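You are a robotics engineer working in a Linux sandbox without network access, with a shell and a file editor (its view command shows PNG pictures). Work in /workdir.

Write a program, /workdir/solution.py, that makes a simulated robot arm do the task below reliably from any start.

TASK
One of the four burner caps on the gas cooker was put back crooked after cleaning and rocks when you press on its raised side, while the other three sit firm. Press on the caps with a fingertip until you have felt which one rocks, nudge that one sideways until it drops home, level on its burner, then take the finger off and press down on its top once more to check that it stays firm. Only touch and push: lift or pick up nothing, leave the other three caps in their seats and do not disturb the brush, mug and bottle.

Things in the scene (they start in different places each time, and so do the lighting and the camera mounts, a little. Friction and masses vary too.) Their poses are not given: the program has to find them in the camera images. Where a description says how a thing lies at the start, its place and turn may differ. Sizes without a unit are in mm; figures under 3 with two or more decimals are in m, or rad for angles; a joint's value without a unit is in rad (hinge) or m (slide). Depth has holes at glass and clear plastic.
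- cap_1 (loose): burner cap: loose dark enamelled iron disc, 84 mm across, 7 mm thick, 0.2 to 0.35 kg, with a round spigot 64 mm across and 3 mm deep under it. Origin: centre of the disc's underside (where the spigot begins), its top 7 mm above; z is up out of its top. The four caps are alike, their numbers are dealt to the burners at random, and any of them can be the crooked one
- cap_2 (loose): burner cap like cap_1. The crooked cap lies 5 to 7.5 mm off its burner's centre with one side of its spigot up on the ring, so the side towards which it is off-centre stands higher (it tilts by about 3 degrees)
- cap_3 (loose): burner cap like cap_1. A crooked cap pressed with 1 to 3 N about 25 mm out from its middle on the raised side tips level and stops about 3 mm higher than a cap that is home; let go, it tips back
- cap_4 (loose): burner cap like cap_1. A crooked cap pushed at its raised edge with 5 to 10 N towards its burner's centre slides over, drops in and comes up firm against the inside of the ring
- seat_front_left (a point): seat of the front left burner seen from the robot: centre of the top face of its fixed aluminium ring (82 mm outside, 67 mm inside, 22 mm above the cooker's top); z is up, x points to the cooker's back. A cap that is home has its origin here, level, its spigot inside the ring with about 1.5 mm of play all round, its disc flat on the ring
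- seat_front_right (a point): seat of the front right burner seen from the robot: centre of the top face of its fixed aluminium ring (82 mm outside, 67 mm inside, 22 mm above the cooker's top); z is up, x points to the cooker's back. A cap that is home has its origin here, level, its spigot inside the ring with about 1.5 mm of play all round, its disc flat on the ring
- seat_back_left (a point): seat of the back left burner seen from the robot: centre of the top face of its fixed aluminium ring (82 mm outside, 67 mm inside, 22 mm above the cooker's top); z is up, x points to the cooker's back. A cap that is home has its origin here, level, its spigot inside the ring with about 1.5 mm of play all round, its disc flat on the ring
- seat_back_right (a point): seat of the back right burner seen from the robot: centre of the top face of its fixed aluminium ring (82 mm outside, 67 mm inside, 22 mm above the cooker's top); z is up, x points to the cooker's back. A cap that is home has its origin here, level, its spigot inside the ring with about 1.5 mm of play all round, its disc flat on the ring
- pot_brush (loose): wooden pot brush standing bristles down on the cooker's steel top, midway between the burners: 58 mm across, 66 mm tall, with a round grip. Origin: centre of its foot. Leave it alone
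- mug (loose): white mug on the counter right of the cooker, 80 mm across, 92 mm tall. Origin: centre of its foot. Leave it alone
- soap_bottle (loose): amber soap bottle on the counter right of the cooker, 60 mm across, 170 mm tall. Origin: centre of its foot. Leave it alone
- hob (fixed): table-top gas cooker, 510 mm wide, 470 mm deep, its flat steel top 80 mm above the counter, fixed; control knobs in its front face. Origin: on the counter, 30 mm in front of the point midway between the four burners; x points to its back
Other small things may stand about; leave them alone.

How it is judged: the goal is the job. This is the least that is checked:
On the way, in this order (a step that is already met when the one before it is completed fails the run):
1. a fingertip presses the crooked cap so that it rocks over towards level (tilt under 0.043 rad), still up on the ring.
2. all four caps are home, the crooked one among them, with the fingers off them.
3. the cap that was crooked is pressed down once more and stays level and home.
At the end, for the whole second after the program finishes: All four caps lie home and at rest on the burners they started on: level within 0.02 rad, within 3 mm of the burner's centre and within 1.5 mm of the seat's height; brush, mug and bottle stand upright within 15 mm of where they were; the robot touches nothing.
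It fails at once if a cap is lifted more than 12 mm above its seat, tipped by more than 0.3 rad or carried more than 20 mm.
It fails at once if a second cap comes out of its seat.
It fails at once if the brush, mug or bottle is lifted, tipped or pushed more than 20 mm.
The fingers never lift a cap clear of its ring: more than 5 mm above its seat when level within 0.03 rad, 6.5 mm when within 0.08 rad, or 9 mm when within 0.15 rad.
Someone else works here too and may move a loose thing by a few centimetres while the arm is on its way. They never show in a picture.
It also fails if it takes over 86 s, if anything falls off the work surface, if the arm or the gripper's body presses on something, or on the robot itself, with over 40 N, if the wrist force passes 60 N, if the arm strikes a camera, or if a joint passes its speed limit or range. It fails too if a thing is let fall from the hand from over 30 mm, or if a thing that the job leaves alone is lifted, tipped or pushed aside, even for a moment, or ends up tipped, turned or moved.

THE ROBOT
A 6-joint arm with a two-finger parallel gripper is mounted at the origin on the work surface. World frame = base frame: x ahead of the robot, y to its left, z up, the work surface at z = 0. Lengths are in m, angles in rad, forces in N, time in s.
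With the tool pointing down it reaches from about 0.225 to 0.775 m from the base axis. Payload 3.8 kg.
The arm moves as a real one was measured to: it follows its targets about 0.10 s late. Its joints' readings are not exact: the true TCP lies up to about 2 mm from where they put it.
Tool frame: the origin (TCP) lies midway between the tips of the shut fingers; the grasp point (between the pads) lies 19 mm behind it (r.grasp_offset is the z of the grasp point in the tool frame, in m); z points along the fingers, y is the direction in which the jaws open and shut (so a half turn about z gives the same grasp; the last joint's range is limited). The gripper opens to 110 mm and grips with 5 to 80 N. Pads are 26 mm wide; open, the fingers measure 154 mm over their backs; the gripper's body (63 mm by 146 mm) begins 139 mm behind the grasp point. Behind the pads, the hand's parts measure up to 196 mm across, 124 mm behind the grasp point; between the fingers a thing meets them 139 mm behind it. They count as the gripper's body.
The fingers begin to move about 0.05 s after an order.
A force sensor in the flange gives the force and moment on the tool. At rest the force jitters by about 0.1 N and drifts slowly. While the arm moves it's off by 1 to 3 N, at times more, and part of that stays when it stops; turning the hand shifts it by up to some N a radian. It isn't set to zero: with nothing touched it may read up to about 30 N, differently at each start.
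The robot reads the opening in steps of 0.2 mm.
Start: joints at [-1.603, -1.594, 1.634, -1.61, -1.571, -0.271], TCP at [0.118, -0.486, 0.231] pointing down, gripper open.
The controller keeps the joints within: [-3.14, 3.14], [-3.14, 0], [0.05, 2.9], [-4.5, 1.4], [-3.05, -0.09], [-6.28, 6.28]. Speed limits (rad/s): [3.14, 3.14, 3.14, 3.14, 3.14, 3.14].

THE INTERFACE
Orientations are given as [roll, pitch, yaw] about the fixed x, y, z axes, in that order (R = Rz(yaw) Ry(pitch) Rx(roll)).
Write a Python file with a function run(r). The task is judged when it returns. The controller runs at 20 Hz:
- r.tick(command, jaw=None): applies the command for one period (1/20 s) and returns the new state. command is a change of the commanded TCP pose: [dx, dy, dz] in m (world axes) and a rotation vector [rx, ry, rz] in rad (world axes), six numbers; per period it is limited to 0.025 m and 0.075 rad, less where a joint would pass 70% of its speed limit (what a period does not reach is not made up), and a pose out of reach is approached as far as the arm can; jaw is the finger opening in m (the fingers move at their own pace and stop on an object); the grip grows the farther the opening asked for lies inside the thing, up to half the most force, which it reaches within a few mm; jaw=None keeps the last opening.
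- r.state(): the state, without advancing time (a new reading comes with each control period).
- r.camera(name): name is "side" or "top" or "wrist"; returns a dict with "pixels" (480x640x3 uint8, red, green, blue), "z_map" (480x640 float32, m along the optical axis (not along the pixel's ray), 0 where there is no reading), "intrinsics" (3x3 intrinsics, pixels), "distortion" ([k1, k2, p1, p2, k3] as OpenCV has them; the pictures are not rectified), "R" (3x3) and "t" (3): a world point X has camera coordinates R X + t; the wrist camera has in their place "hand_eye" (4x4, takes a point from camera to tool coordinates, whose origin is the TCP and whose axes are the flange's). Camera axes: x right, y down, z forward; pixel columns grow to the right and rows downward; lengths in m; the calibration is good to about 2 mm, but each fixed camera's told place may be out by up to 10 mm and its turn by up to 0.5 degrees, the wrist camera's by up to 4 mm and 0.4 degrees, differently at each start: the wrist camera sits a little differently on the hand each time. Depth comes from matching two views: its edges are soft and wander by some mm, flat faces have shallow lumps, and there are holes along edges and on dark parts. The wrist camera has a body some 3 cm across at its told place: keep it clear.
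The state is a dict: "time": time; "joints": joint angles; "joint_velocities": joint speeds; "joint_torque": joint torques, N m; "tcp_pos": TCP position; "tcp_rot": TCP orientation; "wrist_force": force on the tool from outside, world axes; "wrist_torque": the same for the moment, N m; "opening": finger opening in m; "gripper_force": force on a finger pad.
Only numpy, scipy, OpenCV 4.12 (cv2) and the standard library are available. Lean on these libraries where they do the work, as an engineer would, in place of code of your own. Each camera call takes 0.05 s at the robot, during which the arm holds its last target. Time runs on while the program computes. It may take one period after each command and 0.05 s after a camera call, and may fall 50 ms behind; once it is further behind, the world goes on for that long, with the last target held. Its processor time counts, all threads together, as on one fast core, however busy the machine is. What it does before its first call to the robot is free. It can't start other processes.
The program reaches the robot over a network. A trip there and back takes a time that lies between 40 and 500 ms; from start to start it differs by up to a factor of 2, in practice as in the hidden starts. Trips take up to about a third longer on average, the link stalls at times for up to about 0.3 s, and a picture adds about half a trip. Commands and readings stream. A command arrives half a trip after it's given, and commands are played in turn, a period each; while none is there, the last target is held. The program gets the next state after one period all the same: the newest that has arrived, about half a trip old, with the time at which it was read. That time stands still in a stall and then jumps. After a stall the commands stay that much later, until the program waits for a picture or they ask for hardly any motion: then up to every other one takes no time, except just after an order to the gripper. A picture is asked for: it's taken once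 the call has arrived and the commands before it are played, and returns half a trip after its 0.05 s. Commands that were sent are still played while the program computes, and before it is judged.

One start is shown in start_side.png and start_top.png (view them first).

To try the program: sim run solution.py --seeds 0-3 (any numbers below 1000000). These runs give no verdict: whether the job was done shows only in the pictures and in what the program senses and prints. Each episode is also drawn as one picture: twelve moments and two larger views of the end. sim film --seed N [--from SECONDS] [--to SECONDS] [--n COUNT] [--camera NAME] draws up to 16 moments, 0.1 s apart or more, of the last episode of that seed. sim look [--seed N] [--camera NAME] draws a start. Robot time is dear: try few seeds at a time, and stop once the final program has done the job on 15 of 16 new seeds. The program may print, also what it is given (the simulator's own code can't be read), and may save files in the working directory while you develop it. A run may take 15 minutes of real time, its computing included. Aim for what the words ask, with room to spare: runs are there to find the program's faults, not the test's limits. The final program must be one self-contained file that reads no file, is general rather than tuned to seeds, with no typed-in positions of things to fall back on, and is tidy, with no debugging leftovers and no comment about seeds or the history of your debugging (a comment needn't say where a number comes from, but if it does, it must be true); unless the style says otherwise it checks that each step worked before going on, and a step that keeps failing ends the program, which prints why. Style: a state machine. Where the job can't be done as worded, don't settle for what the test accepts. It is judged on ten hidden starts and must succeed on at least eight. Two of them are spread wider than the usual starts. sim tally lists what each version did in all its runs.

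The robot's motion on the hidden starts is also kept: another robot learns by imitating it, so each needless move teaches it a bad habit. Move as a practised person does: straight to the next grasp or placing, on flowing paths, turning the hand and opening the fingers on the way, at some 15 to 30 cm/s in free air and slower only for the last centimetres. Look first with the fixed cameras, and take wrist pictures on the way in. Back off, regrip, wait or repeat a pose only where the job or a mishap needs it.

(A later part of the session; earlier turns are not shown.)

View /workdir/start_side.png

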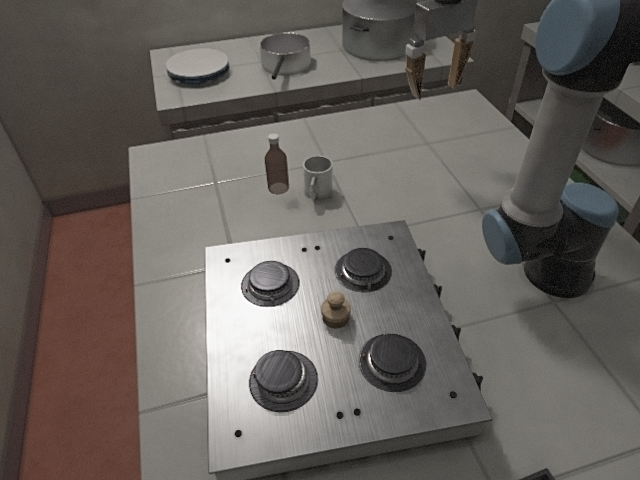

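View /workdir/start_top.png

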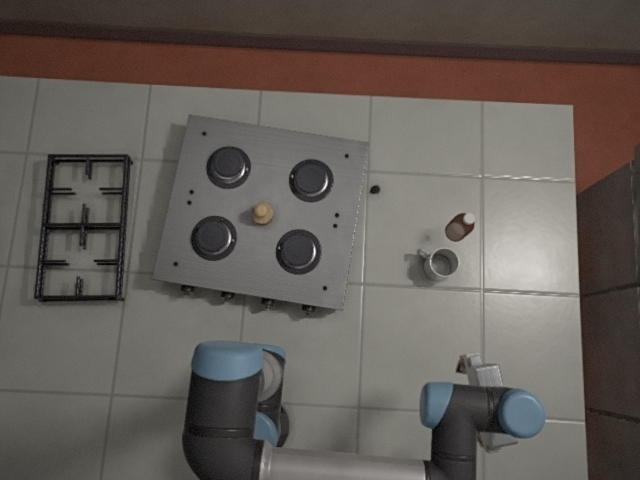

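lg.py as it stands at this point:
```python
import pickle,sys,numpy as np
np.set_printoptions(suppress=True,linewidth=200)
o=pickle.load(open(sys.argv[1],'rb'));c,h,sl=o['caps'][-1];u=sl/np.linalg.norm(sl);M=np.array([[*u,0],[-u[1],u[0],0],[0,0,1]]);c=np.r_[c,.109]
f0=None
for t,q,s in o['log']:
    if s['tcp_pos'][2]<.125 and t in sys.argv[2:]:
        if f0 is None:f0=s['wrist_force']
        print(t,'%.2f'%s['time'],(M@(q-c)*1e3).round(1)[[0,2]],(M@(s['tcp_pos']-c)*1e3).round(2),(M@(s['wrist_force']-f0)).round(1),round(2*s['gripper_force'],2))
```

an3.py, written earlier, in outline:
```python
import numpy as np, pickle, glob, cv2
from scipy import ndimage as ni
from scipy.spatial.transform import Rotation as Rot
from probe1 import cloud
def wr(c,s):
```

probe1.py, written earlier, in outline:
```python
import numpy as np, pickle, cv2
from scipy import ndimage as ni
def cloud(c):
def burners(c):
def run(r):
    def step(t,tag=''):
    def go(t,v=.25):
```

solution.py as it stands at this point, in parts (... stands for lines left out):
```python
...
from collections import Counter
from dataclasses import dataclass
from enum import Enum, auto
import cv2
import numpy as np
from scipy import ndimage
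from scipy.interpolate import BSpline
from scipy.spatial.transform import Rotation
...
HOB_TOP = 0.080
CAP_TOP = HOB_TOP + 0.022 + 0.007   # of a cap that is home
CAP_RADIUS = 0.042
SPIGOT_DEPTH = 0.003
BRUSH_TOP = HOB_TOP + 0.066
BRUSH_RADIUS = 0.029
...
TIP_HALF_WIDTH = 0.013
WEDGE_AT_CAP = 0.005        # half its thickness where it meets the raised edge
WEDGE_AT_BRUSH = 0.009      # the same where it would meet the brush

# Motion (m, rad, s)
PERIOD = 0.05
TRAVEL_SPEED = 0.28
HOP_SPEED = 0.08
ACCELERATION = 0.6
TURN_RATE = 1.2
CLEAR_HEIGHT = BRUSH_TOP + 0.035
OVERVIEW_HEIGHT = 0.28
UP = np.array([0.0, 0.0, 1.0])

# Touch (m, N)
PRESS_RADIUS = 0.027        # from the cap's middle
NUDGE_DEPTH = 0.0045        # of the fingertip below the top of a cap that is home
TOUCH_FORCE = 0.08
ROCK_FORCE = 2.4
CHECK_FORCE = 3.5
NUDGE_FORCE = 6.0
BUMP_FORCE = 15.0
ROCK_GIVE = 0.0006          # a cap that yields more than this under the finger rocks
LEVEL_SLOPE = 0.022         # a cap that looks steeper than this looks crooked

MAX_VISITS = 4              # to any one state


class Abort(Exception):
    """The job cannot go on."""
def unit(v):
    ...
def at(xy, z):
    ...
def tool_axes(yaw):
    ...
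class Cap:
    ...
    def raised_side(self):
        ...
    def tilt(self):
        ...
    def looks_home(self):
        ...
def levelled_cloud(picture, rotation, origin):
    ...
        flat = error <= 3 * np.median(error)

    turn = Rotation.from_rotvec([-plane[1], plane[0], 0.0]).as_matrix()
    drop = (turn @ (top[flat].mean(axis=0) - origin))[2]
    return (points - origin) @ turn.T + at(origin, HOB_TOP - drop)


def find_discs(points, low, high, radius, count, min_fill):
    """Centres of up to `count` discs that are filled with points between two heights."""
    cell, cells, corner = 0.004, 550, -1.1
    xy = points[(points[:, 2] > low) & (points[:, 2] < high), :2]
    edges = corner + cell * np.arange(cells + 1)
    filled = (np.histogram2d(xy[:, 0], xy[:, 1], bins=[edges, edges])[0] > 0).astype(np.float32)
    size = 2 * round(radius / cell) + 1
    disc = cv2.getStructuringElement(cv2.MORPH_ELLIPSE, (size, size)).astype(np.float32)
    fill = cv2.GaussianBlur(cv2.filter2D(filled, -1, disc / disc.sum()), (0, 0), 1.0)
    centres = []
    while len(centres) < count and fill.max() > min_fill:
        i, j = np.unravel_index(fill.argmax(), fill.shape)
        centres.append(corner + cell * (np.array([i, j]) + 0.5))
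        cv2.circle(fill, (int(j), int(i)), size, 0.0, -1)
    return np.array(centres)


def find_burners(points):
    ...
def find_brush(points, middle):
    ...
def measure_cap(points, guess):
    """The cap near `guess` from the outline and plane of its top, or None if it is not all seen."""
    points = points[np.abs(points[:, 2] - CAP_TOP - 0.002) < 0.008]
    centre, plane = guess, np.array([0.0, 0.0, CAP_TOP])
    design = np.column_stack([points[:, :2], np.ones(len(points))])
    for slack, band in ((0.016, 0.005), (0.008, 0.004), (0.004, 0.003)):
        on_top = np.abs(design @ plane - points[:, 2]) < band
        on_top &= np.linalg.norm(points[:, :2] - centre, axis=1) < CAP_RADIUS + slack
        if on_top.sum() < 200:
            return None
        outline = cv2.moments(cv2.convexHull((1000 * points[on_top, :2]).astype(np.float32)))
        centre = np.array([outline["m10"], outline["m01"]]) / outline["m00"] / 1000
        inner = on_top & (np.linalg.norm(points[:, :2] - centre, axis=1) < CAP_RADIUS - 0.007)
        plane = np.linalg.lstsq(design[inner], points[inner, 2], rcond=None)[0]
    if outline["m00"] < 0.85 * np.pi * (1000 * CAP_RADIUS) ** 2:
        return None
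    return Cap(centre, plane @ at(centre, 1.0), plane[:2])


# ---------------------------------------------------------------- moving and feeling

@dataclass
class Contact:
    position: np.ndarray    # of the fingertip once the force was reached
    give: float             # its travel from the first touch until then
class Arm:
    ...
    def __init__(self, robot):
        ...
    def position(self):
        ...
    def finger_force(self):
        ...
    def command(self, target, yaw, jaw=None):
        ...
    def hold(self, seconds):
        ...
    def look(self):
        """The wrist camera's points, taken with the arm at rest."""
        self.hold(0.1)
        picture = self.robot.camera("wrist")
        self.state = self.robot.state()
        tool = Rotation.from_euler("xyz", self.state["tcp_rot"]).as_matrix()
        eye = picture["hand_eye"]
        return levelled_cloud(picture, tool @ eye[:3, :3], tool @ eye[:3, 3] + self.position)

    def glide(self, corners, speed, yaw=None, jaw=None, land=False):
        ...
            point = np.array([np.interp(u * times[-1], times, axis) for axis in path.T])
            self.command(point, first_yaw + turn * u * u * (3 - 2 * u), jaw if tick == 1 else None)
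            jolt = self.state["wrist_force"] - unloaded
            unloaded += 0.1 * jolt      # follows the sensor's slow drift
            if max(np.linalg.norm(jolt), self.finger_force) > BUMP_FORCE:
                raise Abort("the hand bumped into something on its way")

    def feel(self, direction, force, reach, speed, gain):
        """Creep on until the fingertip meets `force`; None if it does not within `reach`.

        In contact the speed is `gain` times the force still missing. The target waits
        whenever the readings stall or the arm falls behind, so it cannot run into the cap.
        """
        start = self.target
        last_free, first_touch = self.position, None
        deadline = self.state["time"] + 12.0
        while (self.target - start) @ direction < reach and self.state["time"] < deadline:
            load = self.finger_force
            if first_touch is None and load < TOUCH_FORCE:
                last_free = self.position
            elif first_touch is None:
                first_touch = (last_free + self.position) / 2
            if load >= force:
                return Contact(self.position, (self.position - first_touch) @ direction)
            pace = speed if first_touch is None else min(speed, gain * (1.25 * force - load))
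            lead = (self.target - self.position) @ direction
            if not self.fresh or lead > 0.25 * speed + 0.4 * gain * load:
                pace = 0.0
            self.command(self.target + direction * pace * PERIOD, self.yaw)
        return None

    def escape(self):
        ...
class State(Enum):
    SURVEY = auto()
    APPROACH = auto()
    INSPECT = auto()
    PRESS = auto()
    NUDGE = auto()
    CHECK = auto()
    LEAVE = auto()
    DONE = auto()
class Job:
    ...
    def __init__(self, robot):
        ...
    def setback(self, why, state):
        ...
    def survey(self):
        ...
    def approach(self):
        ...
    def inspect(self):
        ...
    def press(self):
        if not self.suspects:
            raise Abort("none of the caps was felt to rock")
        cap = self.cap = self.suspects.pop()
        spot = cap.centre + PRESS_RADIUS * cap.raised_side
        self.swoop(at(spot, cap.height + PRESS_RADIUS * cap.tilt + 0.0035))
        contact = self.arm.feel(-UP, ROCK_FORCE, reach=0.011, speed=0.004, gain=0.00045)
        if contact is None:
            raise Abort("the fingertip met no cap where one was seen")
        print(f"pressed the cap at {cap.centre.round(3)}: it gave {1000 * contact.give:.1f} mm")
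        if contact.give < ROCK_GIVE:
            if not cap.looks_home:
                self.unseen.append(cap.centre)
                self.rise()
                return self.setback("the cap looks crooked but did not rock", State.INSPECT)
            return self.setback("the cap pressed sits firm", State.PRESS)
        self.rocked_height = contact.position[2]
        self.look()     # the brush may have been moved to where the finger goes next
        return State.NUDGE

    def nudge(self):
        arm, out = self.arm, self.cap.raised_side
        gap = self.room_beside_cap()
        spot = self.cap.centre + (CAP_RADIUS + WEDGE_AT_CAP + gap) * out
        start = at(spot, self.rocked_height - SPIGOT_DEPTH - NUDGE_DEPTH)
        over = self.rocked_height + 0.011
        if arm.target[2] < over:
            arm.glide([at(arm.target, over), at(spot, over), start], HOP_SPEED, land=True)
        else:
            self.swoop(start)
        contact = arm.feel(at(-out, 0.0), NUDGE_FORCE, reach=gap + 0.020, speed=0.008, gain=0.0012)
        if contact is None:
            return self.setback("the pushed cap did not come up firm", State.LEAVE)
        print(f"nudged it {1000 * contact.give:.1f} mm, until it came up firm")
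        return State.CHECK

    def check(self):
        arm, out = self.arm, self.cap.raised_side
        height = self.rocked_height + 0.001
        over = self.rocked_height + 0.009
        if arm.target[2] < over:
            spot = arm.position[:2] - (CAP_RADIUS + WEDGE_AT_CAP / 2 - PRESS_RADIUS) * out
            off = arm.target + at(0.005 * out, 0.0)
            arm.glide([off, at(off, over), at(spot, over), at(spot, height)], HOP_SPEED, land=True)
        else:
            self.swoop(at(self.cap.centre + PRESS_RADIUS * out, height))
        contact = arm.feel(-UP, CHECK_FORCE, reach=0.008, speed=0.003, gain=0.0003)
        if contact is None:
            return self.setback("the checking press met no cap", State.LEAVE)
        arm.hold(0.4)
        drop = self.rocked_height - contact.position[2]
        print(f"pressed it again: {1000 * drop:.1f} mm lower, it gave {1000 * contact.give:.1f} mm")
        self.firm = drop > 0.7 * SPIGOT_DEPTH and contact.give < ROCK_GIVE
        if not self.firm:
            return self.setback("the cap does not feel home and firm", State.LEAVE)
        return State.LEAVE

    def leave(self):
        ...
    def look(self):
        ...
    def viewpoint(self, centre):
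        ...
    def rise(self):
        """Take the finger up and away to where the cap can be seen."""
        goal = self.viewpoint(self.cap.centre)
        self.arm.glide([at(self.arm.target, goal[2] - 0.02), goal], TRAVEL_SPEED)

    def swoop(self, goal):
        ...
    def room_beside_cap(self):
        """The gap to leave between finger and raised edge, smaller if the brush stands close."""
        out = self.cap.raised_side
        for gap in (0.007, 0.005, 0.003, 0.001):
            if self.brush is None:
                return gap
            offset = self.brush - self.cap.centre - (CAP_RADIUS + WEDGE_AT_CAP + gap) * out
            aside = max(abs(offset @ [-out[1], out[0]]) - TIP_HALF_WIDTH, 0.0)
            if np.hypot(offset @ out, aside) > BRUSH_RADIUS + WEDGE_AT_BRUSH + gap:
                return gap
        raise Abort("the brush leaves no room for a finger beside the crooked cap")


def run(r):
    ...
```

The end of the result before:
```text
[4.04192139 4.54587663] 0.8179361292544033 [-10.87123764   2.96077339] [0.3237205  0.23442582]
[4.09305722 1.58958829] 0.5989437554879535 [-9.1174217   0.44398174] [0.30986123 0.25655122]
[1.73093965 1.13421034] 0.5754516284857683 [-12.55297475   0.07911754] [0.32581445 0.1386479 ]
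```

```bash
cd /workdir; cat > ed.py <<'E'
s=open('solution.py').read()
def rep(a,b):
    global s
    assert s.count(a)==1,a
    s=s.replace(a,b)
rep('''PRESS_RADIUS = 0.027        # from the cap's middle''','''PRESS_RADIUS = 0.033        # from the cap's middle''')
rep('''ROCK_FORCE = 2.4
CHECK_FORCE = 3.5
NUDGE_FORCE = 6.0
BUMP_FORCE = 15.0
ROCK_GIVE = 0.0006          # a cap that yields more than this under the finger rocks
''','''ROCK_FORCES = (2.7, 5.0)    # the second only if the cap has not rocked over at the first
NUDGE_FORCES = (5.0, 9.0)   # the second only if the cap has not slid at the first
CHECK_FORCE = 3.5
BUMP_FORCE = 15.0
ROCK_GIVE = 0.0009          # a cap that yields more than this under the finger rocks
NUDGE_GIVE = 0.005          # a crooked cap slides at least this far before it is firm
''')
rep('''        return levelled_cloud(picture, tool @ eye[:3, :3], tool @ eye[:3, 3] + self.position)
''','''        points = levelled_cloud(picture, tool @ eye[:3, :3], tool @ eye[:3, 3] + self.position)
        return points - tool @ camera_error((points - self.position) @ tool)
''')
rep('''def find_discs(''','''def camera_error(points):
    """How far the wrist camera's points (tool frame) put the fingers from where they are."""
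    x, y, z = points.T
    fingers = points[(np.abs(x) < 0.022) & (np.abs(y) < 0.1) & (z > -0.06) & (z < -0.02)]
    if len(fingers) < 500:
        return np.zeros(3)
    flank = np.percentile(fingers[:, 0], 30)
    across = fingers[np.abs(fingers[:, 0] - flank) < 0.002, 1]
    error = np.array([flank + TIP_HALF_WIDTH, np.percentile(across, [2, 98]).mean(), 0.0])
    return error if np.abs(error).max() < 0.008 else np.zeros(3)


def find_discs(''')
rep('''    def feel(self, direction, force, reach, speed, gain):
        """Creep on until the fingertip meets `force`; None if it does not within `reach`.

        In contact the speed is `gain` times the force still missing. The target waits
        whenever the readings stall or the arm falls behind, so it cannot run into the cap.
        """
''','''    def feel(self, direction, forces, reach, speed, gain, expected_give=0.0):
        """Creep on until the fingertip meets a force; None if it does not within `reach`.

        That is the first of `forces` once the thing has given as expected, else the last.
        In contact the speed falls by `gain` for each newton. The target waits whenever
        the readings stall or the arm falls behind, so that it cannot run far ahead.
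        """
''')
rep('''            if load >= force:
                return Contact(self.position, (self.position - first_touch) @ direction)
            pace = speed if first_touch is None else min(speed, gain * (1.25 * force - load))
''','''            pace = speed
            if first_touch is not None:
                give = (self.position - first_touch) @ direction
                if load >= (forces[0] if give >= expected_give else forces[-1]):
                    return Contact(self.position, give)
                pace = min(speed, gain * (max(forces[0] - load, 0.0) + 0.35 * forces[0]))
''')
rep('''contact = self.arm.feel(-UP, ROCK_FORCE, reach=0.011, speed=0.004, gain=0.00045)''','''contact = self.arm.feel(-UP, ROCK_FORCES, reach=0.011, speed=0.004, gain=0.0005,
                                expected_give=ROCK_GIVE)''')
rep('''contact = arm.feel(at(-out, 0.0), NUDGE_FORCE, reach=gap + 0.020, speed=0.008, gain=0.0012)''','''contact = arm.feel(at(-out, 0.0), NUDGE_FORCES, reach=gap + 0.018, speed=0.010, gain=0.0012,
                           expected_give=NUDGE_GIVE)''')
rep("height = self.rocked_height + 0.001","height = self.rocked_height - 0.0005")
rep("arm.feel(-UP, CHECK_FORCE, reach=0.008,","arm.feel(-UP, [CHECK_FORCE], reach=0.006,")
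rep("(0.007, 0.005, 0.003, 0.001)","(0.006, 0.004, 0.002)")
open('solution.py','w').write(s)
E
python3 ed.py
python3 - <<'E'
s=open('/workdir/wrap.txt').read()
s=s.replace("; return p\n","""
        if s.robot.tag=='press':
            c=s.cap;Q=p[(np.linalg.norm(p[:,:2]-c.centre,axis=1)<.034)&(abs(p[:,2]-.112)<.003)]
            T=Q[:,:2]-s.arm.position[:2];ax,ay=tool_axes(s.arm.yaw);Q=Q[abs(T@ay)>1.3*(T@ax+.022)]
            print('   [tilt under the finger %.3f]'%(np.linalg.lstsq(np.c_[Q[:,:2],np.ones(len(Q))],Q[:,2],rcond=None)[0][:2]@c.raised_side))
        return p
""")
open('/workdir/wrap.txt','w').write(s)
E
cat solution.py wrap.txt > dev.py; sim run dev.py --seeds 0-1;  sim run dev.py --seeds 3-5;python3 lg.py d/r_269678.pkl press nudge check| awk '$NF>0'
```

```text
seed 0: ran (14.82 s, 0.38 s of it while the program computed)
  peaks (forces smoothed over 0.04 s; joint_speed as a share of its limit): {'wrist_N': 6.79, 'joint_speed': 0.19}
  printed:
    d/r_928027.pkl
       [t 2.6 brush [ 0.534 -0.102] rel [-0.001  0.022]]
    cap tilts seen (rad): 0.002, 0.003, 0.005, 0.049
    pressed the cap at [0.45  0.002]: it gave 1.4 mm
       [t 6.8 brush [ 0.538 -0.106] rel [0.003 0.018]]
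       [tilt under the finger 0.016]
       [raised dir -36 deg, h 111.4, rocked z 0.1122617874639191]
    nudged it 11.4 mm, until it came up firm
    pressed it again: 3.2 mm lower, it gave 0.4 mm
       [t 13.4 brush [ 0.534 -0.102] rel [-0.001  0.022]]
    its tilt is now 0.002 rad
    done: the cap that rocked is home, level and firm
seed 1: ran (14.82 s, 0.4 s of it while the program computed)
  peaks (forces smoothed over 0.04 s; joint_speed as a share of its limit): {'wrist_N': 6.44, 'joint_speed': 0.21}
  printed:
    d/r_269678.pkl
       [t 3.0 brush [ 0.582 -0.002] rel [ 0.026 -0.014]]
    cap tilts seen (rad): 0.004, 0.006, 0.008, 0.057
    pressed the cap at [ 0.674 -0.093]: it gave 1.1 mm
       [t 6.9 brush [ 0.578 -0.002] rel [ 0.022 -0.014]]
       [tilt under the finger 0.022]
       [raised dir -77 deg, h 111.1, rocked z 0.11247676311251689]
    nudged it 10.8 mm, until it came up firm
    pressed it again: 3.3 mm lower, it gave 0.5 mm
       [t 13.4 brush [ 0.582 -0.002] rel [ 0.026 -0.014]]
    its tilt is now 0.002 rad
    done: the cap that rocked is home, level and firm
seed 0 drawn, picture: /workdir/pics/film_12_0.png
seed 1 drawn, picture: /workdir/pics/film_12_1.png
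2 run
seed 3: ran (14.64 s, 0.45 s of it while the program computed)
  peaks (forces smoothed over 0.04 s; joint_speed as a share of its limit): {'wrist_N': 8.04, 'joint_speed': 0.22}
  printed:
    d/r_844338.pkl
       [t 3.0 brush [0.51  0.002] rel [-0.013  0.01 ]]
    cap tilts seen (rad): 0.001, 0.001, 0.005, 0.059
    pressed the cap at [ 0.427 -0.129]: it gave 1.1 mm
       [t 6.6 brush [0.51  0.002] rel [-0.013  0.01 ]]
       [tilt under the finger 0.016]
       [raised dir -69 deg, h 111.2, rocked z 0.11226327440950319]
    nudged it 10.4 mm, until it came up firm
    pressed it again: 3.2 mm lower, it gave 0.4 mm
       [t 13.2 brush [0.51  0.002] rel [-0.013  0.01 ]]
    its tilt is now 0.002 rad
    done: the cap that rocked is home, level and firm
seed 4: ran (15.51 s, 0.42 s of it while the program computed)
  peaks (forces smoothed over 0.04 s; joint_speed as a share of its limit): {'wrist_N': 6.46, 'joint_speed': 0.29}
  printed:
    d/r_2098163.pkl
       [t 2.9 brush [ 0.578 -0.038] rel [0.018 0.003]]
    cap tilts seen (rad): 0.001, 0.005, 0.011, 0.058
    pressed the cap at [ 0.651 -0.157]: it gave 1.4 mm
       [t 7.2 brush None rel [0.018 0.003]]
       [tilt under the finger 0.016]
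       [raised dir 40 deg, h 111.1, rocked z 0.11235389846648242]
    nudged it 11.3 mm, until it came up firm
    pressed it again: 3.2 mm lower, it gave 0.3 mm
       [t 14.1 brush None rel [0.018 0.003]]
    its tilt is now 0.000 rad
    done: the cap that rocked is home, level and firm
seed 5: ran (15.42 s, 0.42 s of it while the program computed)
  peaks (forces smoothed over 0.04 s; joint_speed as a share of its limit): {'wrist_N': 9.18, 'joint_speed': 0.43}
  printed:
    d/r_414319.pkl
       [t 3.4 brush [0.57  0.086] rel [0.016 0.001]]
    cap tilts seen (rad): 0.002, 0.003, 0.006, 0.053
    pressed the cap at [0.654 0.202]: it gave 1.3 mm
       [t 7.5 brush [0.566 0.082] rel [ 0.012 -0.003]]
       [tilt under the finger 0.014]
       [raised dir -161 deg, h 111.3, rocked z 0.11227296819778416]
    nudged it 9.6 mm, until it came up firm
    pressed it again: 3.1 mm lower, it gave 0.4 mm
       [t 14.0 brush [0.566 0.082] rel [ 0.012 -0.003]]
    its tilt is now 0.001 rad
    done: the cap that rocked is home, level and firm
seed 3 drawn, picture: /workdir/pics/film_15_3.png
seed 4 drawn, picture: /workdir/pics/film_15_4.png
seed 5 drawn, picture: /workdir/pics/film_15_5.png
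3 run
press 5.62 [33.   3.9] [33.    0.    4.49] [-0.2 -1.5  0.7] 0.17
press 5.67 [33.   3.8] [33.01  0.01  4.31] [ 0.1 -2.   1.5] 0.84
press 5.72 [33.   3.7] [33.03  0.03  4.17] [-0.2 -1.9  2. ] 1.57
press 5.78 [33.   3.7] [33.04  0.06  4.07] [-0.4 -2.2  2.7] 1.93
press 5.83 [33.   3.6] [33.07  0.06  4.  ] [ 0.6 -1.9  2.9] 2.01
press 5.87 [33.   3.6] [33.09  0.06  3.95] [ 0.1 -1.4  2.8] 2.06
press 5.92 [33.   3.5] [33.1   0.06  3.9 ] [ 0.1 -2.1  2.5] 2.11
press 5.97 [33.   3.5] [33.11  0.06  3.87] [-0.1 -2.3  2.8] 2.15
press 6.03 [33.   3.5] [33.13  0.06  3.83] [ 0.3 -2.3  2.4] 2.2
press 6.07 [33.   3.4] [33.13  0.07  3.8 ] [ 0.2 -2.1  2.7] 2.24
press 6.12 [33.   3.4] [33.14  0.07  3.78] [ 0.2 -2.1  2.9] 2.28
press 6.17 [33.   3.4] [33.16  0.06  3.74] [ 0.7 -2.3  2.8] 2.32
press 6.21 [33.   3.3] [33.17  0.07  3.72] [ 0.4 -2.   3.2] 2.35
press 6.27 [33.   3.3] [33.17  0.07  3.69] [ 0.2 -2.4  2.9] 2.4
press 6.32 [33.   3.3] [33.18  0.07  3.66] [ 0.6 -2.4  2.7] 2.44
press 6.37 [33.   3.2] [33.19  0.07  3.63] [ 0.7 -2.5  2.8] 2.49
press 6.42 [33.   3.2] [33.19  0.07  3.61] [ 0.6 -2.2  3.1] 2.53
press 6.47 [33.   3.2] [33.19  0.08  3.57] [ 0.4 -1.8  3.3] 2.53
press 6.52 [33.   3.2] [33.19  0.08  3.55] [ 0.6 -2.4  3.2] 2.59
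press 6.57 [33.   3.1] [33.21  0.08  3.53] [ 0.4 -2.   3.1] 2.62
press 6.62 [33.   3.1] [33.22  0.08  3.51] [ 0.6 -2.3  3.3] 2.67
press 6.67 [33.   3.1] [33.22  0.08  3.48] [ 0.8 -2.   3.1] 2.73
press 6.72 [33.   3.1] [33.23  0.08  3.47] [ 0.7 -2.2  3.2] 2.76
press 6.78 [33.   3.1] [33.24  0.08  3.45] [ 0.7 -2.   3.5] 2.81
nudge 7.03 [33.   3.9] [33.25  0.08  3.43] [ 0.6 -1.8  3.3] 2.84
nudge 7.08 [33.2  6.1] [33.24  0.08  3.45] [ 0.7 -2.1  3.7] 2.79
nudge 7.13 [34.1  9.4] [33.19  0.02  3.7 ] [-0.2 -2.   2.7] 2.1
nudge 8.14 [49.5 -4. ] [50.93 -0.   -4.03] [ 0.2 -1.1  0.7] 0.09
nudge 8.19 [49.1 -4. ] [50.48 -0.   -4.01] [ 0.3 -1.2  0.3] 0.48
nudge 8.23 [48.7 -4. ] [50.07  0.   -4.  ] [-0.1 -1.1 -0.1] 0.23
nudge 8.29 [48.3 -4. ] [49.53 -0.   -4.01] [ 0.  -1.7  0.7] 0.1
nudge 8.33 [47.9 -4. ] [49.17  0.   -4.  ] [ 0.8 -1.3  0.4] 0.35
nudge 8.38 [47.5 -4. ] [48.79 -0.   -4.01] [ 0.6 -1.5  0.7] 0.28
nudge 8.44 [47.2 -4. ] [48.34 -0.01 -4.  ] [ 0.3 -1.7  0.1] 0.33
nudge 8.49 [46.8 -4. ] [47.92 -0.01 -4.02] [ 0.3 -1.1  0.1] 0.21
nudge 8.53 [46.4 -4. ] [47.61 -0.01 -4.01] [ 0.7 -1.7  0.5] 0.41
nudge 8.59 [46. -4.] [47.17 -0.   -4.01] [ 0.4 -1.4  0.2] 0.29
nudge 8.64 [45.6 -4. ] [46.77 -0.01 -4.01] [ 0.4 -1.8  0.4] 0.28
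nudge 8.68 [45.2 -4. ] [46.47 -0.01 -4.  ] [ 0.6 -1.5  0.1] 0.32
nudge 8.88 [43.6 -4. ] [44.85 -0.   -4.02] [ 0.5 -1.7  0.4] 0.2
nudge 8.94 [43.2 -4. ] [44.46 -0.   -4.  ] [ 1.2 -1.9  0.4] 0.76
nudge 8.98 [42.9 -4. ] [44.15 -0.01 -4.  ] [ 0.6 -1.6  0.1] 0.6
nudge 9.04 [42.5 -4. ] [43.69 -0.01 -3.99] [ 1.  -1.4 -0. ] 0.58
nudge 9.08 [42.1 -4. ] [43.37 -0.01 -3.99] [ 1.1 -1.3  0.1] 0.61
nudge 9.14 [41.8 -4. ] [42.94 -0.01 -3.99] [ 0.9 -1.2  0.5] 0.62
nudge 9.18 [41.4 -4. ] [42.62 -0.   -4.  ] [ 1.3 -1.1  0.4] 0.62
nudge 9.23 [41. -4.] [42.27 -0.01 -3.99] [ 0.8 -1.2  0.6] 0.61
nudge 9.28 [40.7 -4. ] [41.89 -0.01 -3.99] [ 0.6 -1.1  0.2] 0.61
nudge 9.32 [40.3 -4. ] [41.59 -0.01 -3.99] [ 0.9 -1.6  0.4] 0.82
nudge 9.39 [39.9 -4. ] [41.23 -0.01 -3.95] [ 2.1 -1.5  0.2] 1.85
nudge 9.43 [39.6 -4. ] [41.03 -0.01 -3.92] [ 2.9 -1.2  0.4] 2.5
nudge 9.49 [39.4 -4. ] [40.79 -0.02 -3.87] [ 3.7 -1.3  0.4] 3.45
nudge 9.53 [39.2 -4. ] [40.63 -0.02 -3.83] [ 4.7 -1.6  0.5] 4.08
nudge 9.59 [39. -4.] [40.46 -0.02 -3.77] [ 5.4 -1.2  0.9] 4.87
nudge 9.64 [38.9 -4. ] [40.34 -0.03 -3.74] [ 6.3 -1.1  0.8] 5.42
check 9.68 [39.8 -4. ] [40.26 -0.03 -3.71] [ 6.5 -1.3  0.8] 5.79
check 9.74 [41.7 -3.1] [40.22 -0.04 -3.68] [ 6.7 -1.1  1.5] 5.99
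check 9.78 [43.4 -0.2] [40.46 -0.09 -3.66] [ 5.6 -1.2  0.6] 4.99
check 9.83 [43.9  3.6] [41.  -0.1 -3.4] [ 2.  -1.2 -0. ] 1.77
check 11.44 [28.8  0.1] [28.83 -0.03  0.55] [ 0.7 -1.1  0.3] 0.1
check 11.48 [28.8  0.1] [28.84 -0.02  0.45] [ 0.3 -1.2  1.3] 0.81
check 11.53 [28.8 -0. ] [28.87 -0.01  0.37] [ 0.4 -1.3  1.9] 1.54
check 11.58 [28.8 -0. ] [28.87  0.01  0.31] [ 0.1 -1.1  2.5] 2.1
check 11.63 [28.8 -0.1] [28.87  0.02  0.27] [-0.2 -1.7  2.9] 2.44
check 11.69 [28.8 -0.1] [28.88  0.02  0.24] [-0.1 -1.9  2.9] 2.76
check 11.73 [28.8 -0.2] [28.89  0.03  0.22] [-0.1 -1.9  2.9] 2.94
check 11.78 [28.8 -0.2] [28.89  0.03  0.21] [ 0.  -1.9  3.1] 3.14
check 11.83 [28.8 -0.2] [28.88  0.04  0.19] [-0.2 -2.1  3.5] 3.31
check 11.88 [28.8 -0.2] [28.88  0.05  0.18] [-0.3 -2.1  3.5] 3.46
check 11.93 [28.8 -0.2] [28.89  0.05  0.17] [-0.1 -2.   3.9] 3.59
check 11.98 [28.8 -0.2] [28.89  0.05  0.16] [ 0.  -1.8  3.7] 3.69
check 12.04 [28.8 -0.2] [28.9   0.06  0.16] [ 0.1 -1.7  4.1] 3.8
check 12.09 [28.8 -0.2] [28.9   0.06  0.16] [-0.1 -2.   4.2] 3.84
check 12.14 [28.8 -0.2] [28.89  0.06  0.14] [-0.3 -2.4  3.9] 3.84
check 12.18 [28.8 -0.2] [28.9   0.06  0.14] [-0.1 -2.2  3.9] 3.84
check 12.23 [28.8 -0.2] [28.9   0.06  0.14] [-0.2 -2.3  4.1] 3.84
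check 12.29 [28.8 -0.2] [28.89  0.07  0.15] [-0.3 -1.9  4.3] 3.84
check 12.34 [28.8 -0.2] [28.9   0.06  0.14] [-0.1 -2.2  3.9] 3.84
```

```bash
cd /workdir; cat > ed.py <<'E'
s=open('solution.py').read()
def rep(a,b):
    global s
    assert s.count(a)==1,a
    s=s.replace(a,b)
rep("ROCK_FORCES = (2.7, 5.0) ","ROCK_FORCES = (2.8, 4.5) ")
rep("CHECK_FORCE = 3.5","CHECK_FORCE = 4.0")
rep("TURN_RATE = 1.2","TURN_RATE = 1.35")
rep('''ROCK_GIVE = 0.0009          # a cap that yields more than this under the finger rocks
''','''FINGER_COMPLIANCE = 0.0001  # m/N
ROCK_GIVE = 0.00055         # a cap that yields more than this under the finger rocks
''')
rep("expected_give=ROCK_GIVE)","expected_give=2 * ROCK_GIVE)")
rep("speed=0.004, gain=0.0005","speed=0.004, gain=0.0007")
rep("(self.position - first_touch) @ direction\n","(self.position - first_touch) @ direction - FINGER_COMPLIANCE * load\n")
rep("# its travel from the first touch until then","# how far the thing yielded from the first touch until then")
rep('''        self.arm.glide([at(self.arm.target, goal[2] - 0.02), goal], TRAVEL_SPEED)
''','''        if self.arm.target[2] < CLEAR_HEIGHT:
            self.arm.glide([at(self.arm.target, CLEAR_HEIGHT), goal], TRAVEL_SPEED)
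''')
open('solution.py','w').write(s)
E
python3 ed.py
cat > fault.txt <<'E'

_mc=measure_cap; _n=Counter()
def measure_cap(p,g):
    c=_mc(p,g);_n['m']+=1
    if _n['m']<=4 and c is not None and not c.looks_home: return None   # crooked one hidden at first
    return c
_pr=Job.press
def _press(s):
    _n['p']+=1
    if _n['p']==1:
        a=.4;c=s.suspects[-1];c.slope=np.array([[np.cos(a),-np.sin(a)],[np.sin(a),np.cos(a)]])@c.slope  # wrong direction
        s.suspects.append(s.suspects.pop(0))   # a firm cap first
    return _pr(s)
Job.press=_press
_fe=Arm.feel
def _feel(s,d,f,reach,**k):
    if d[2]==0:
        _n['f']+=1
        if _n['f']==1 and s.state['wrist_force'][1]<-3:   # nudge ends early
            _fe(s,d,f,.008,**k);return Contact(s.position,.002)
    return _fe(s,d,f,reach,**k)
Arm.feel=_feel
E
cat solution.py fault.txt > devf.py; sim run devf.py --seeds 2-3
```

View /workdir/pics/film_15_5.png

```text
seed 2: ran (24.16 s, 0.38 s of it while the program computed)
  peaks (forces smoothed over 0.04 s; joint_speed as a share of its limit): {'wrist_N': 7.97, 'joint_speed': 0.4}
  printed:
    cap tilts seen (rad): 0.000, 0.002, 0.004
    the wrist camera does not show every cap
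    cap tilts seen (rad): 0.000, 0.002, 0.004, 0.058
    pressed the cap at [ 0.666 -0.091]: it gave 0.1 mm
    the cap pressed sits firm
    pressed the cap at [0.487 0.153]: it gave 1.2 mm
    nudged it 2.0 mm, until it came up firm
    pressed it again: 0.1 mm lower, it gave 0.6 mm
    the cap does not feel home and firm
    its tilt is now 0.044 rad
    the cap is still crooked
    nudged it 6.6 mm, until it came up firm
    pressed it again: 3.1 mm lower, it gave 0.0 mm
    its tilt is now 0.002 rad
    done: the cap that rocked is home, level and firm
seed 3: ran (20.05 s, 0.33 s of it while the program computed)
  peaks (forces smoothed over 0.04 s; joint_speed as a share of its limit): {'wrist_N': 7.86, 'joint_speed': 0.24}
  printed:
    cap tilts seen (rad): 0.002, 0.004, 0.007
    the wrist camera does not show every cap
    cap tilts seen (rad): 0.002, 0.004, 0.007, 0.054
    pressed the cap at [0.618 0.109]: it gave 0.0 mm
    the cap pressed sits firm
    pressed the cap at [ 0.427 -0.13 ]: it gave 1.1 mm
    nudged it 9.7 mm, until it came up firm
    pressed it again: 3.0 mm lower, it gave 0.1 mm
    its tilt is now 0.002 rad
    done: the cap that rocked is home, level and firm
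seed 2 drawn, picture: /workdir/pics/film_17_2.png
seed 3 drawn, picture: /workdir/pics/film_17_3.png
2 run
```

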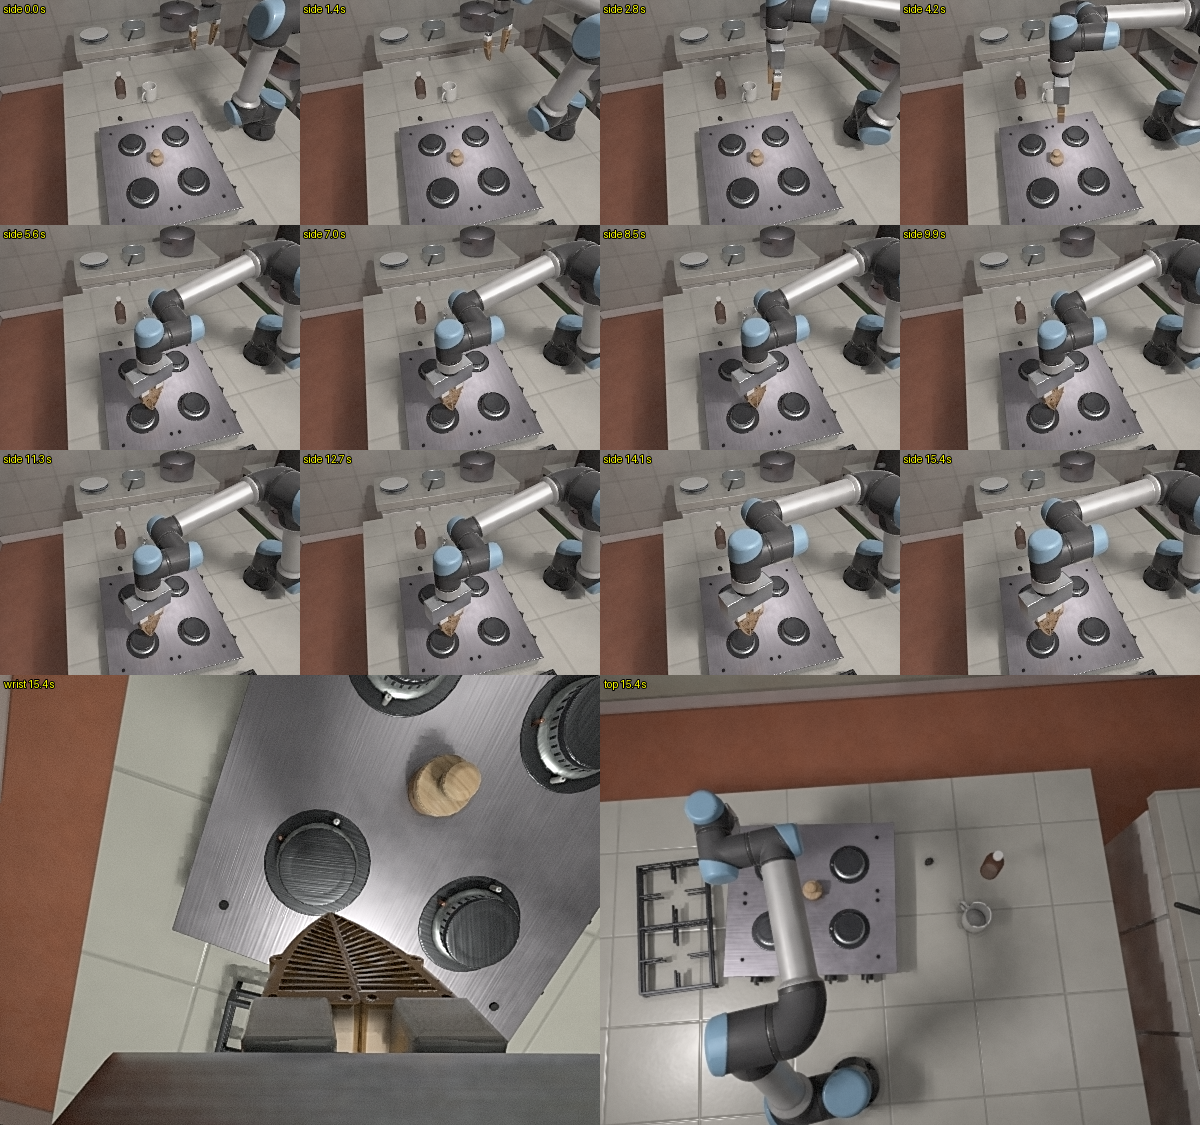

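```bash
cd /workdir; cat > off3.py <<'E'
import pickle,glob,sys
from solution import *
from an3 import wr,proj
from probe1 import cloud
from scipy.optimize import least_squares
np.set_printoptions(suppress=True,linewidth=200)
for f in sorted(glob.glob('d/r_*')):
    o=pickle.load(open(f,'rb'));n,c,s=o['pics'][-1];c=wr(c,s);g,h,sl=o['caps'][-1]
    W=cloud(c)[c['z_map']>0];d=np.linalg.norm(W[:,:2]-g,axis=1);H=W[(d>.075)&(d<.12)&(abs(W[:,2]-.08)<.006)]
    k=np.linalg.lstsq(np.c_[H[:,:2],np.ones(len(H))],H[:,2],rcond=None)[0]
    W2=W.copy();W2[:,2]-=W[:,:2]@k[:2]+k[2]-.08;cap=measure_cap(W2,g)
    a=np.linspace(0,2*np.pi,180,endpoint=False);r=np.arange(.052,.07,.0002);D=np.c_[np.cos(a),np.sin(a)]
    XY=cap.centre+D[:,None]*r[None,:,None];P=np.dstack([XY,XY@k[:2]+k[2]+.001])
    I=cv2.remap(c['pixels'].mean(2).astype('float32'),proj(c,P),None,cv2.INTER_CUBIC)
    E=XY[np.arange(180),ndimage.gaussian_filter(I,(1,2),order=(0,1)).argmax(1)]
    fit=least_squares(lambda p:np.linalg.norm(E-p[:2],axis=1)-p[2],[*cap.centre,.061],loss='cauchy',f_scale=.0004).x
    n,c0,s0=o['pics'][2];T=Rotation.from_euler('xyz',s0['tcp_rot']).as_matrix();e=c0['hand_eye']
    b=find_brush(levelled_cloud(c0,T@e[:3,:3],T@e[:3,3]+s0['tcp_pos']),o['burners'].mean(0))
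    X=np.array([l[2]['tcp_pos'] for l in o['log']]);low=X[:,2]<BRUSH_TOP+.015
    print(f,'cap-dish mm',((cap.centre-fit[:2])*1e3).round(1),'along',round((cap.centre-fit[:2])@unit(sl)*1e3,1),'r',round(fit[2]*1e3,1),'h',round(cap.height*1e3,2),'tip-brush axis',round(np.linalg.norm(X[low,:2]-b,axis=1).min()*1e3))
Q=np.array([l[1] for l in o['log']]);print((np.linalg.norm(np.diff(Q,axis=0),axis=1)*2e4).round().astype(int))
E
python3 off3.py; cat solution.py | sed -n 185,300p
```

```text
d/r_2098163.pkl cap-dish mm [-2.2  0.8] along -1.2 r 61.1 h 108.94 tip-brush axis 128
d/r_269678.pkl cap-dish mm [-0.3  1.4] along -1.4 r 61.4 h 108.9 tip-brush axis 150
d/r_414319.pkl cap-dish mm [ 1.3 -0. ] along -1.3 r 61.2 h 109.11 tip-brush axis 98
d/r_69300.pkl cap-dish mm [1.2 1.1] along -1.6 r 61.4 h 108.94 tip-brush axis 119
d/r_844338.pkl cap-dish mm [-0.4  1.4] along -1.5 r 61.3 h 109.06 tip-brush axis 172
d/r_928027.pkl cap-dish mm [-1.5  0.6] along -1.5 r 61.4 h 109.14 tip-brush axis 81
[ 47  77 106 135 164 194 223 252 274 276 276 276 276 276 276 276 276 276 276 276 276 276 276 276 276 276 276 276 276 276 274 252 223 194 164 135 106  77  47  20   0   0  21  45  75 104 132 161 189
 218 246 270 273 273 273 273 273 273 273 273 273 273 264 237 208 176 133  99  74  55  41  31  23  17  11   0   0   4   4   4   4   4   4   4   4   4   4   4   4   4   4   4   4   4   4   2   1   1
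   1   1   1   1   1   1   1   1   1   1   1   1   1   1   1   1   1   1   1   1   0   0   0  17  43  68  75  75  75  75  75  75  68  52  39  29  22  17  11  10  10  10  10  10  10  10  10  10  10
  10  10   8   7   8   8   8   8   0   8   8   8   8   8   8   8   8   8   8   8   7   7   7   7   7   7   7   7   7   6   5   4   3   2  17  43  68  76  75  75  75  75  69  52  40  30  23  17  12
   0   0   0   3   3   3   3   3   3   3   3   3   3   3   3   3   3   3   3   3   3   3   1   1   1   0   0   0   0   0   0   0   0   0  18  45  73 101 129 157 184 212 233 212 184 156 129 101  73
  45  18   0   0]
        if on_top.sum() < 200:
            return None
        outline = cv2.moments(cv2.convexHull((1000 * points[on_top, :2]).astype(np.float32)))
        centre = np.array([outline["m10"], outline["m01"]]) / outline["m00"] / 1000
        inner = on_top & (np.linalg.norm(points[:, :2] - centre, axis=1) < CAP_RADIUS - 0.007)
        plane = np.linalg.lstsq(design[inner], points[inner, 2], rcond=None)[0]
    if outline["m00"] < 0.85 * np.pi * (1000 * CAP_RADIUS) ** 2:
        return None
    return Cap(centre, plane @ at(centre, 1.0), plane[:2])


# ---------------------------------------------------------------- moving and feeling

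@dataclass
class Contact:
    position: np.ndarray    # of the fingertip once the force was reached
    give: float             # how far the thing yielded from the first touch until then


class Arm:
    """The robot with its tool pointing down; keeps track of the commanded pose."""

    def __init__(self, robot):
        self.robot = robot
        self.state = robot.state()
        self.target = np.array(self.state["tcp_pos"], float)
        self.yaw = self.state["tcp_rot"][2] % (2 * np.pi)
        self.fresh = True

    @property
    def position(self):
        return np.asarray(self.state["tcp_pos"])

    @property
    def finger_force(self):
        """The load on the shut fingers; the pad reading is that of one of the two."""
        return 2 * self.state["gripper_force"]

    def command(self, target, yaw, jaw=None):
        before = self.state["time"]
        self.state = self.robot.tick([*(target - self.target), 0.0, 0.0, yaw - self.yaw], jaw=jaw)
        self.target, self.yaw = target, yaw
        self.fresh = self.state["time"] > before

    def hold(self, seconds):
        for _ in range(round(seconds / PERIOD)):
            self.command(self.target, self.yaw)

    def look(self):
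        """The wrist camera's points, taken with the arm at rest."""
        self.hold(0.1)
        picture = self.robot.camera("wrist")
        self.state = self.robot.state()
        tool = Rotation.from_euler("xyz", self.state["tcp_rot"]).as_matrix()
        eye = picture["hand_eye"]
        points = levelled_cloud(picture, tool @ eye[:3, :3], tool @ eye[:3, 3] + self.position)
        return points - tool @ camera_error((points - self.position) @ tool)

    def glide(self, corners, speed, yaw=None, jaw=None, land=False):
        """One flowing move that rounds the corners and ends on the last; `land` eases its end."""
        corners = np.array([self.target, *corners])
        degree = min(2, len(corners) - 1)
        knots = np.r_[[0] * degree, np.linspace(0, 1, len(corners) - degree + 1), [1] * degree]
        path = BSpline(knots, corners, degree)(np.linspace(0, 1, 400))
        steps = np.linalg.norm(np.diff(path, axis=0), axis=1) + 1e-9
        gone = np.r_[0, np.cumsum(steps)]
        left = gone[-1] - gone
        pace = np.clip(np.sqrt(2 * ACCELERATION * np.minimum(gone, left)), 0.005, speed)
        if land:
            pace = np.minimum(pace, 0.012 + 6 * left)
        times = np.r_[0, np.cumsum(2 * steps / (pace[1:] + pace[:-1]))]

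        first_yaw = self.yaw
        turn = 0.0 if yaw is None else yaw - first_yaw
        ticks = int(np.ceil(max(times[-1], 1.5 * abs(turn) / TURN_RATE) / PERIOD))
        unloaded = np.array(self.state["wrist_force"])
        for tick in range(1, ticks + 1):
            u = tick / ticks
            point = np.array([np.interp(u * times[-1], times, axis) for axis in path.T])
            self.command(point, first_yaw + turn * u * u * (3 - 2 * u), jaw if tick == 1 else None)
            jolt = self.state["wrist_force"] - unloaded
            unloaded += 0.1 * jolt      # follows the sensor's slow drift
            if max(np.linalg.norm(jolt), self.finger_force) > BUMP_FORCE:
                raise Abort("the hand bumped into something on its way")

    def feel(self, direction, forces, reach, speed, gain, expected_give=0.0):
        """Creep on until the fingertip meets a force; None if it does not within `reach`.

        That is the first of `forces` once the thing has given as expected, else the last.
        In contact the speed falls by `gain` for each newton. The target waits whenever
        the readings stall or the arm falls behind, so that it cannot run far ahead.
        """
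        start = self.target
        last_free, first_touch = self.position, None
        deadline = self.state["time"] + 12.0
        while (self.target - start) @ direction < reach and self.state["time"] < deadline:
            load = self.finger_force
            if first_touch is None and load < TOUCH_FORCE:
                last_free = self.position
            elif first_touch is None:
                first_touch = (last_free + self.position) / 2
            pace = speed
            if first_touch is not None:
                give = (self.position - first_touch) @ direction - FINGER_COMPLIANCE * load
                if load >= (forces[0] if give >= expected_give else forces[-1]):
                    return Contact(self.position, give)
                pace = min(speed, gain * (max(forces[0] - load, 0.0) + 0.35 * forces[0]))
            lead = (self.target - self.position) @ direction
            if not self.fresh or lead > 0.25 * speed + 0.4 * gain * load:
                pace = 0.0
            self.command(self.target + direction * pace * PERIOD, self.yaw)
        return None

    def escape(self):
        """Rise straight up, off whatever the fingers touch."""
        while self.target[2] < CLEAR_HEIGHT:
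```

```bash
cd /workdir; sed -i 's/^BUMP_FORCE = 15.0/BUMP_FORCE = 22.0/' solution.py; grep -n BUMP_FORCE solution.py; sim run solution.py --seeds 100-107
```

```text
51:BUMP_FORCE = 22.0
267:            if max(np.linalg.norm(jolt), self.finger_force) > BUMP_FORCE:
seed 100: ran (14.81 s, 0.28 s of it while the program computed)
  peaks (forces smoothed over 0.04 s; joint_speed as a share of its limit): {'wrist_N': 6.98, 'joint_speed': 0.42}
  printed:
    cap tilts seen (rad): 0.003, 0.003, 0.006, 0.058
    pressed the cap at [ 0.47  -0.195]: it gave 1.1 mm
    nudged it 9.6 mm, until it came up firm
    pressed it again: 3.1 mm lower, it gave -0.0 mm
    its tilt is now 0.005 rad
    done: the cap that rocked is home, level and firm
seed 101: ran (15.42 s, 0.27 s of it while the program computed)
  peaks (forces smoothed over 0.04 s; joint_speed as a share of its limit): {'wrist_N': 8.52, 'joint_speed': 0.21}
  printed:
    cap tilts seen (rad): 0.000, 0.002, 0.003, 0.059
    pressed the cap at [ 0.646 -0.125]: it gave 1.1 mm
    nudged it 11.1 mm, until it came up firm
    pressed it again: 3.0 mm lower, it gave 0.0 mm
    its tilt is now 0.000 rad
    done: the cap that rocked is home, level and firm
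seed 102: ran (14.83 s, 0.31 s of it while the program computed)
  peaks (forces smoothed over 0.04 s; joint_speed as a share of its limit): {'wrist_N': 8.68, 'joint_speed': 0.26}
  printed:
    cap tilts seen (rad): 0.003, 0.006, 0.007, 0.057
    pressed the cap at [ 0.489 -0.063]: it gave 1.2 mm
    nudged it 11.5 mm, until it came up firm
    pressed it again: 3.2 mm lower, it gave 0.0 mm
    its tilt is now 0.003 rad
    done: the cap that rocked is home, level and firm
seed 103: ran (14.93 s, 0.28 s of it while the program computed)
  peaks (forces smoothed over 0.04 s; joint_speed as a share of its limit): {'wrist_N': 7.14, 'joint_speed': 0.34}
  printed:
    cap tilts seen (rad): 0.002, 0.004, 0.007, 0.060
    pressed the cap at [0.441 0.08 ]: it gave 1.1 mm
    nudged it 10.0 mm, until it came up firm
    pressed it again: 3.1 mm lower, it gave 0.0 mm
    its tilt is now 0.003 rad
    done: the cap that rocked is home, level and firm
seed 104: ran (15.57 s, 0.28 s of it while the program computed)
  peaks (forces smoothed over 0.04 s; joint_speed as a share of its limit): {'wrist_N': 8.29, 'joint_speed': 0.41}
  printed:
    cap tilts seen (rad): 0.003, 0.003, 0.005, 0.056
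    pressed the cap at [0.649 0.188]: it gave 1.3 mm
    nudged it 11.4 mm, until it came up firm
    pressed it again: 3.1 mm lower, it gave 0.0 mm
    its tilt is now 0.003 rad
    done: the cap that rocked is home, level and firm
seed 105: ran (15.69 s, 0.24 s of it while the program computed)
  peaks (forces smoothed over 0.04 s; joint_speed as a share of its limit): {'wrist_N': 7.27, 'joint_speed': 0.22}
  printed:
    cap tilts seen (rad): 0.003, 0.003, 0.004, 0.060
    pressed the cap at [0.611 0.139]: it gave 1.4 mm
    nudged it 10.9 mm, until it came up firm
    pressed it again: 3.2 mm lower, it gave 0.0 mm
    its tilt is now 0.004 rad
    done: the cap that rocked is home, level and firm
seed 106: ran (15.63 s, 0.23 s of it while the program computed)
  peaks (forces smoothed over 0.04 s; joint_speed as a share of its limit): {'wrist_N': 7.59, 'joint_speed': 0.23}
  printed:
    cap tilts seen (rad): 0.003, 0.004, 0.006, 0.056
    pressed the cap at [0.67  0.097]: it gave 1.3 mm
    nudged it 11.6 mm, until it came up firm
    pressed it again: 3.1 mm lower, it gave 0.1 mm
    its tilt is now 0.001 rad
    done: the cap that rocked is home, level and firm
seed 107: ran (14.64 s, 0.23 s of it while the program computed)
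  peaks (forces smoothed over 0.04 s; joint_speed as a share of its limit): {'wrist_N': 7.92, 'joint_speed': 0.4}
  printed:
    cap tilts seen (rad): 0.001, 0.002, 0.003, 0.056
    pressed the cap at [ 0.49  -0.002]: it gave 1.0 mm
    nudged it 9.5 mm, until it came up firm
    pressed it again: 3.0 mm lower, it gave 0.1 mm
    its tilt is now 0.002 rad
    done: the cap that rocked is home, level and firm
seed 100 drawn, picture: /workdir/pics/film_25_100.png
seed 101 drawn, picture: /workdir/pics/film_25_101.png
seed 102 drawn, picture: /workdir/pics/film_25_102.png
seed 103 drawn, picture: /workdir/pics/film_25_103.png
seed 104 drawn, picture: /workdir/pics/film_25_104.png
seed 105 drawn, picture: /workdir/pics/film_25_105.png
seed 106 drawn, picture: /workdir/pics/film_25_106.png
seed 107 drawn, picture: /workdir/pics/film_25_107.png
8 run
```

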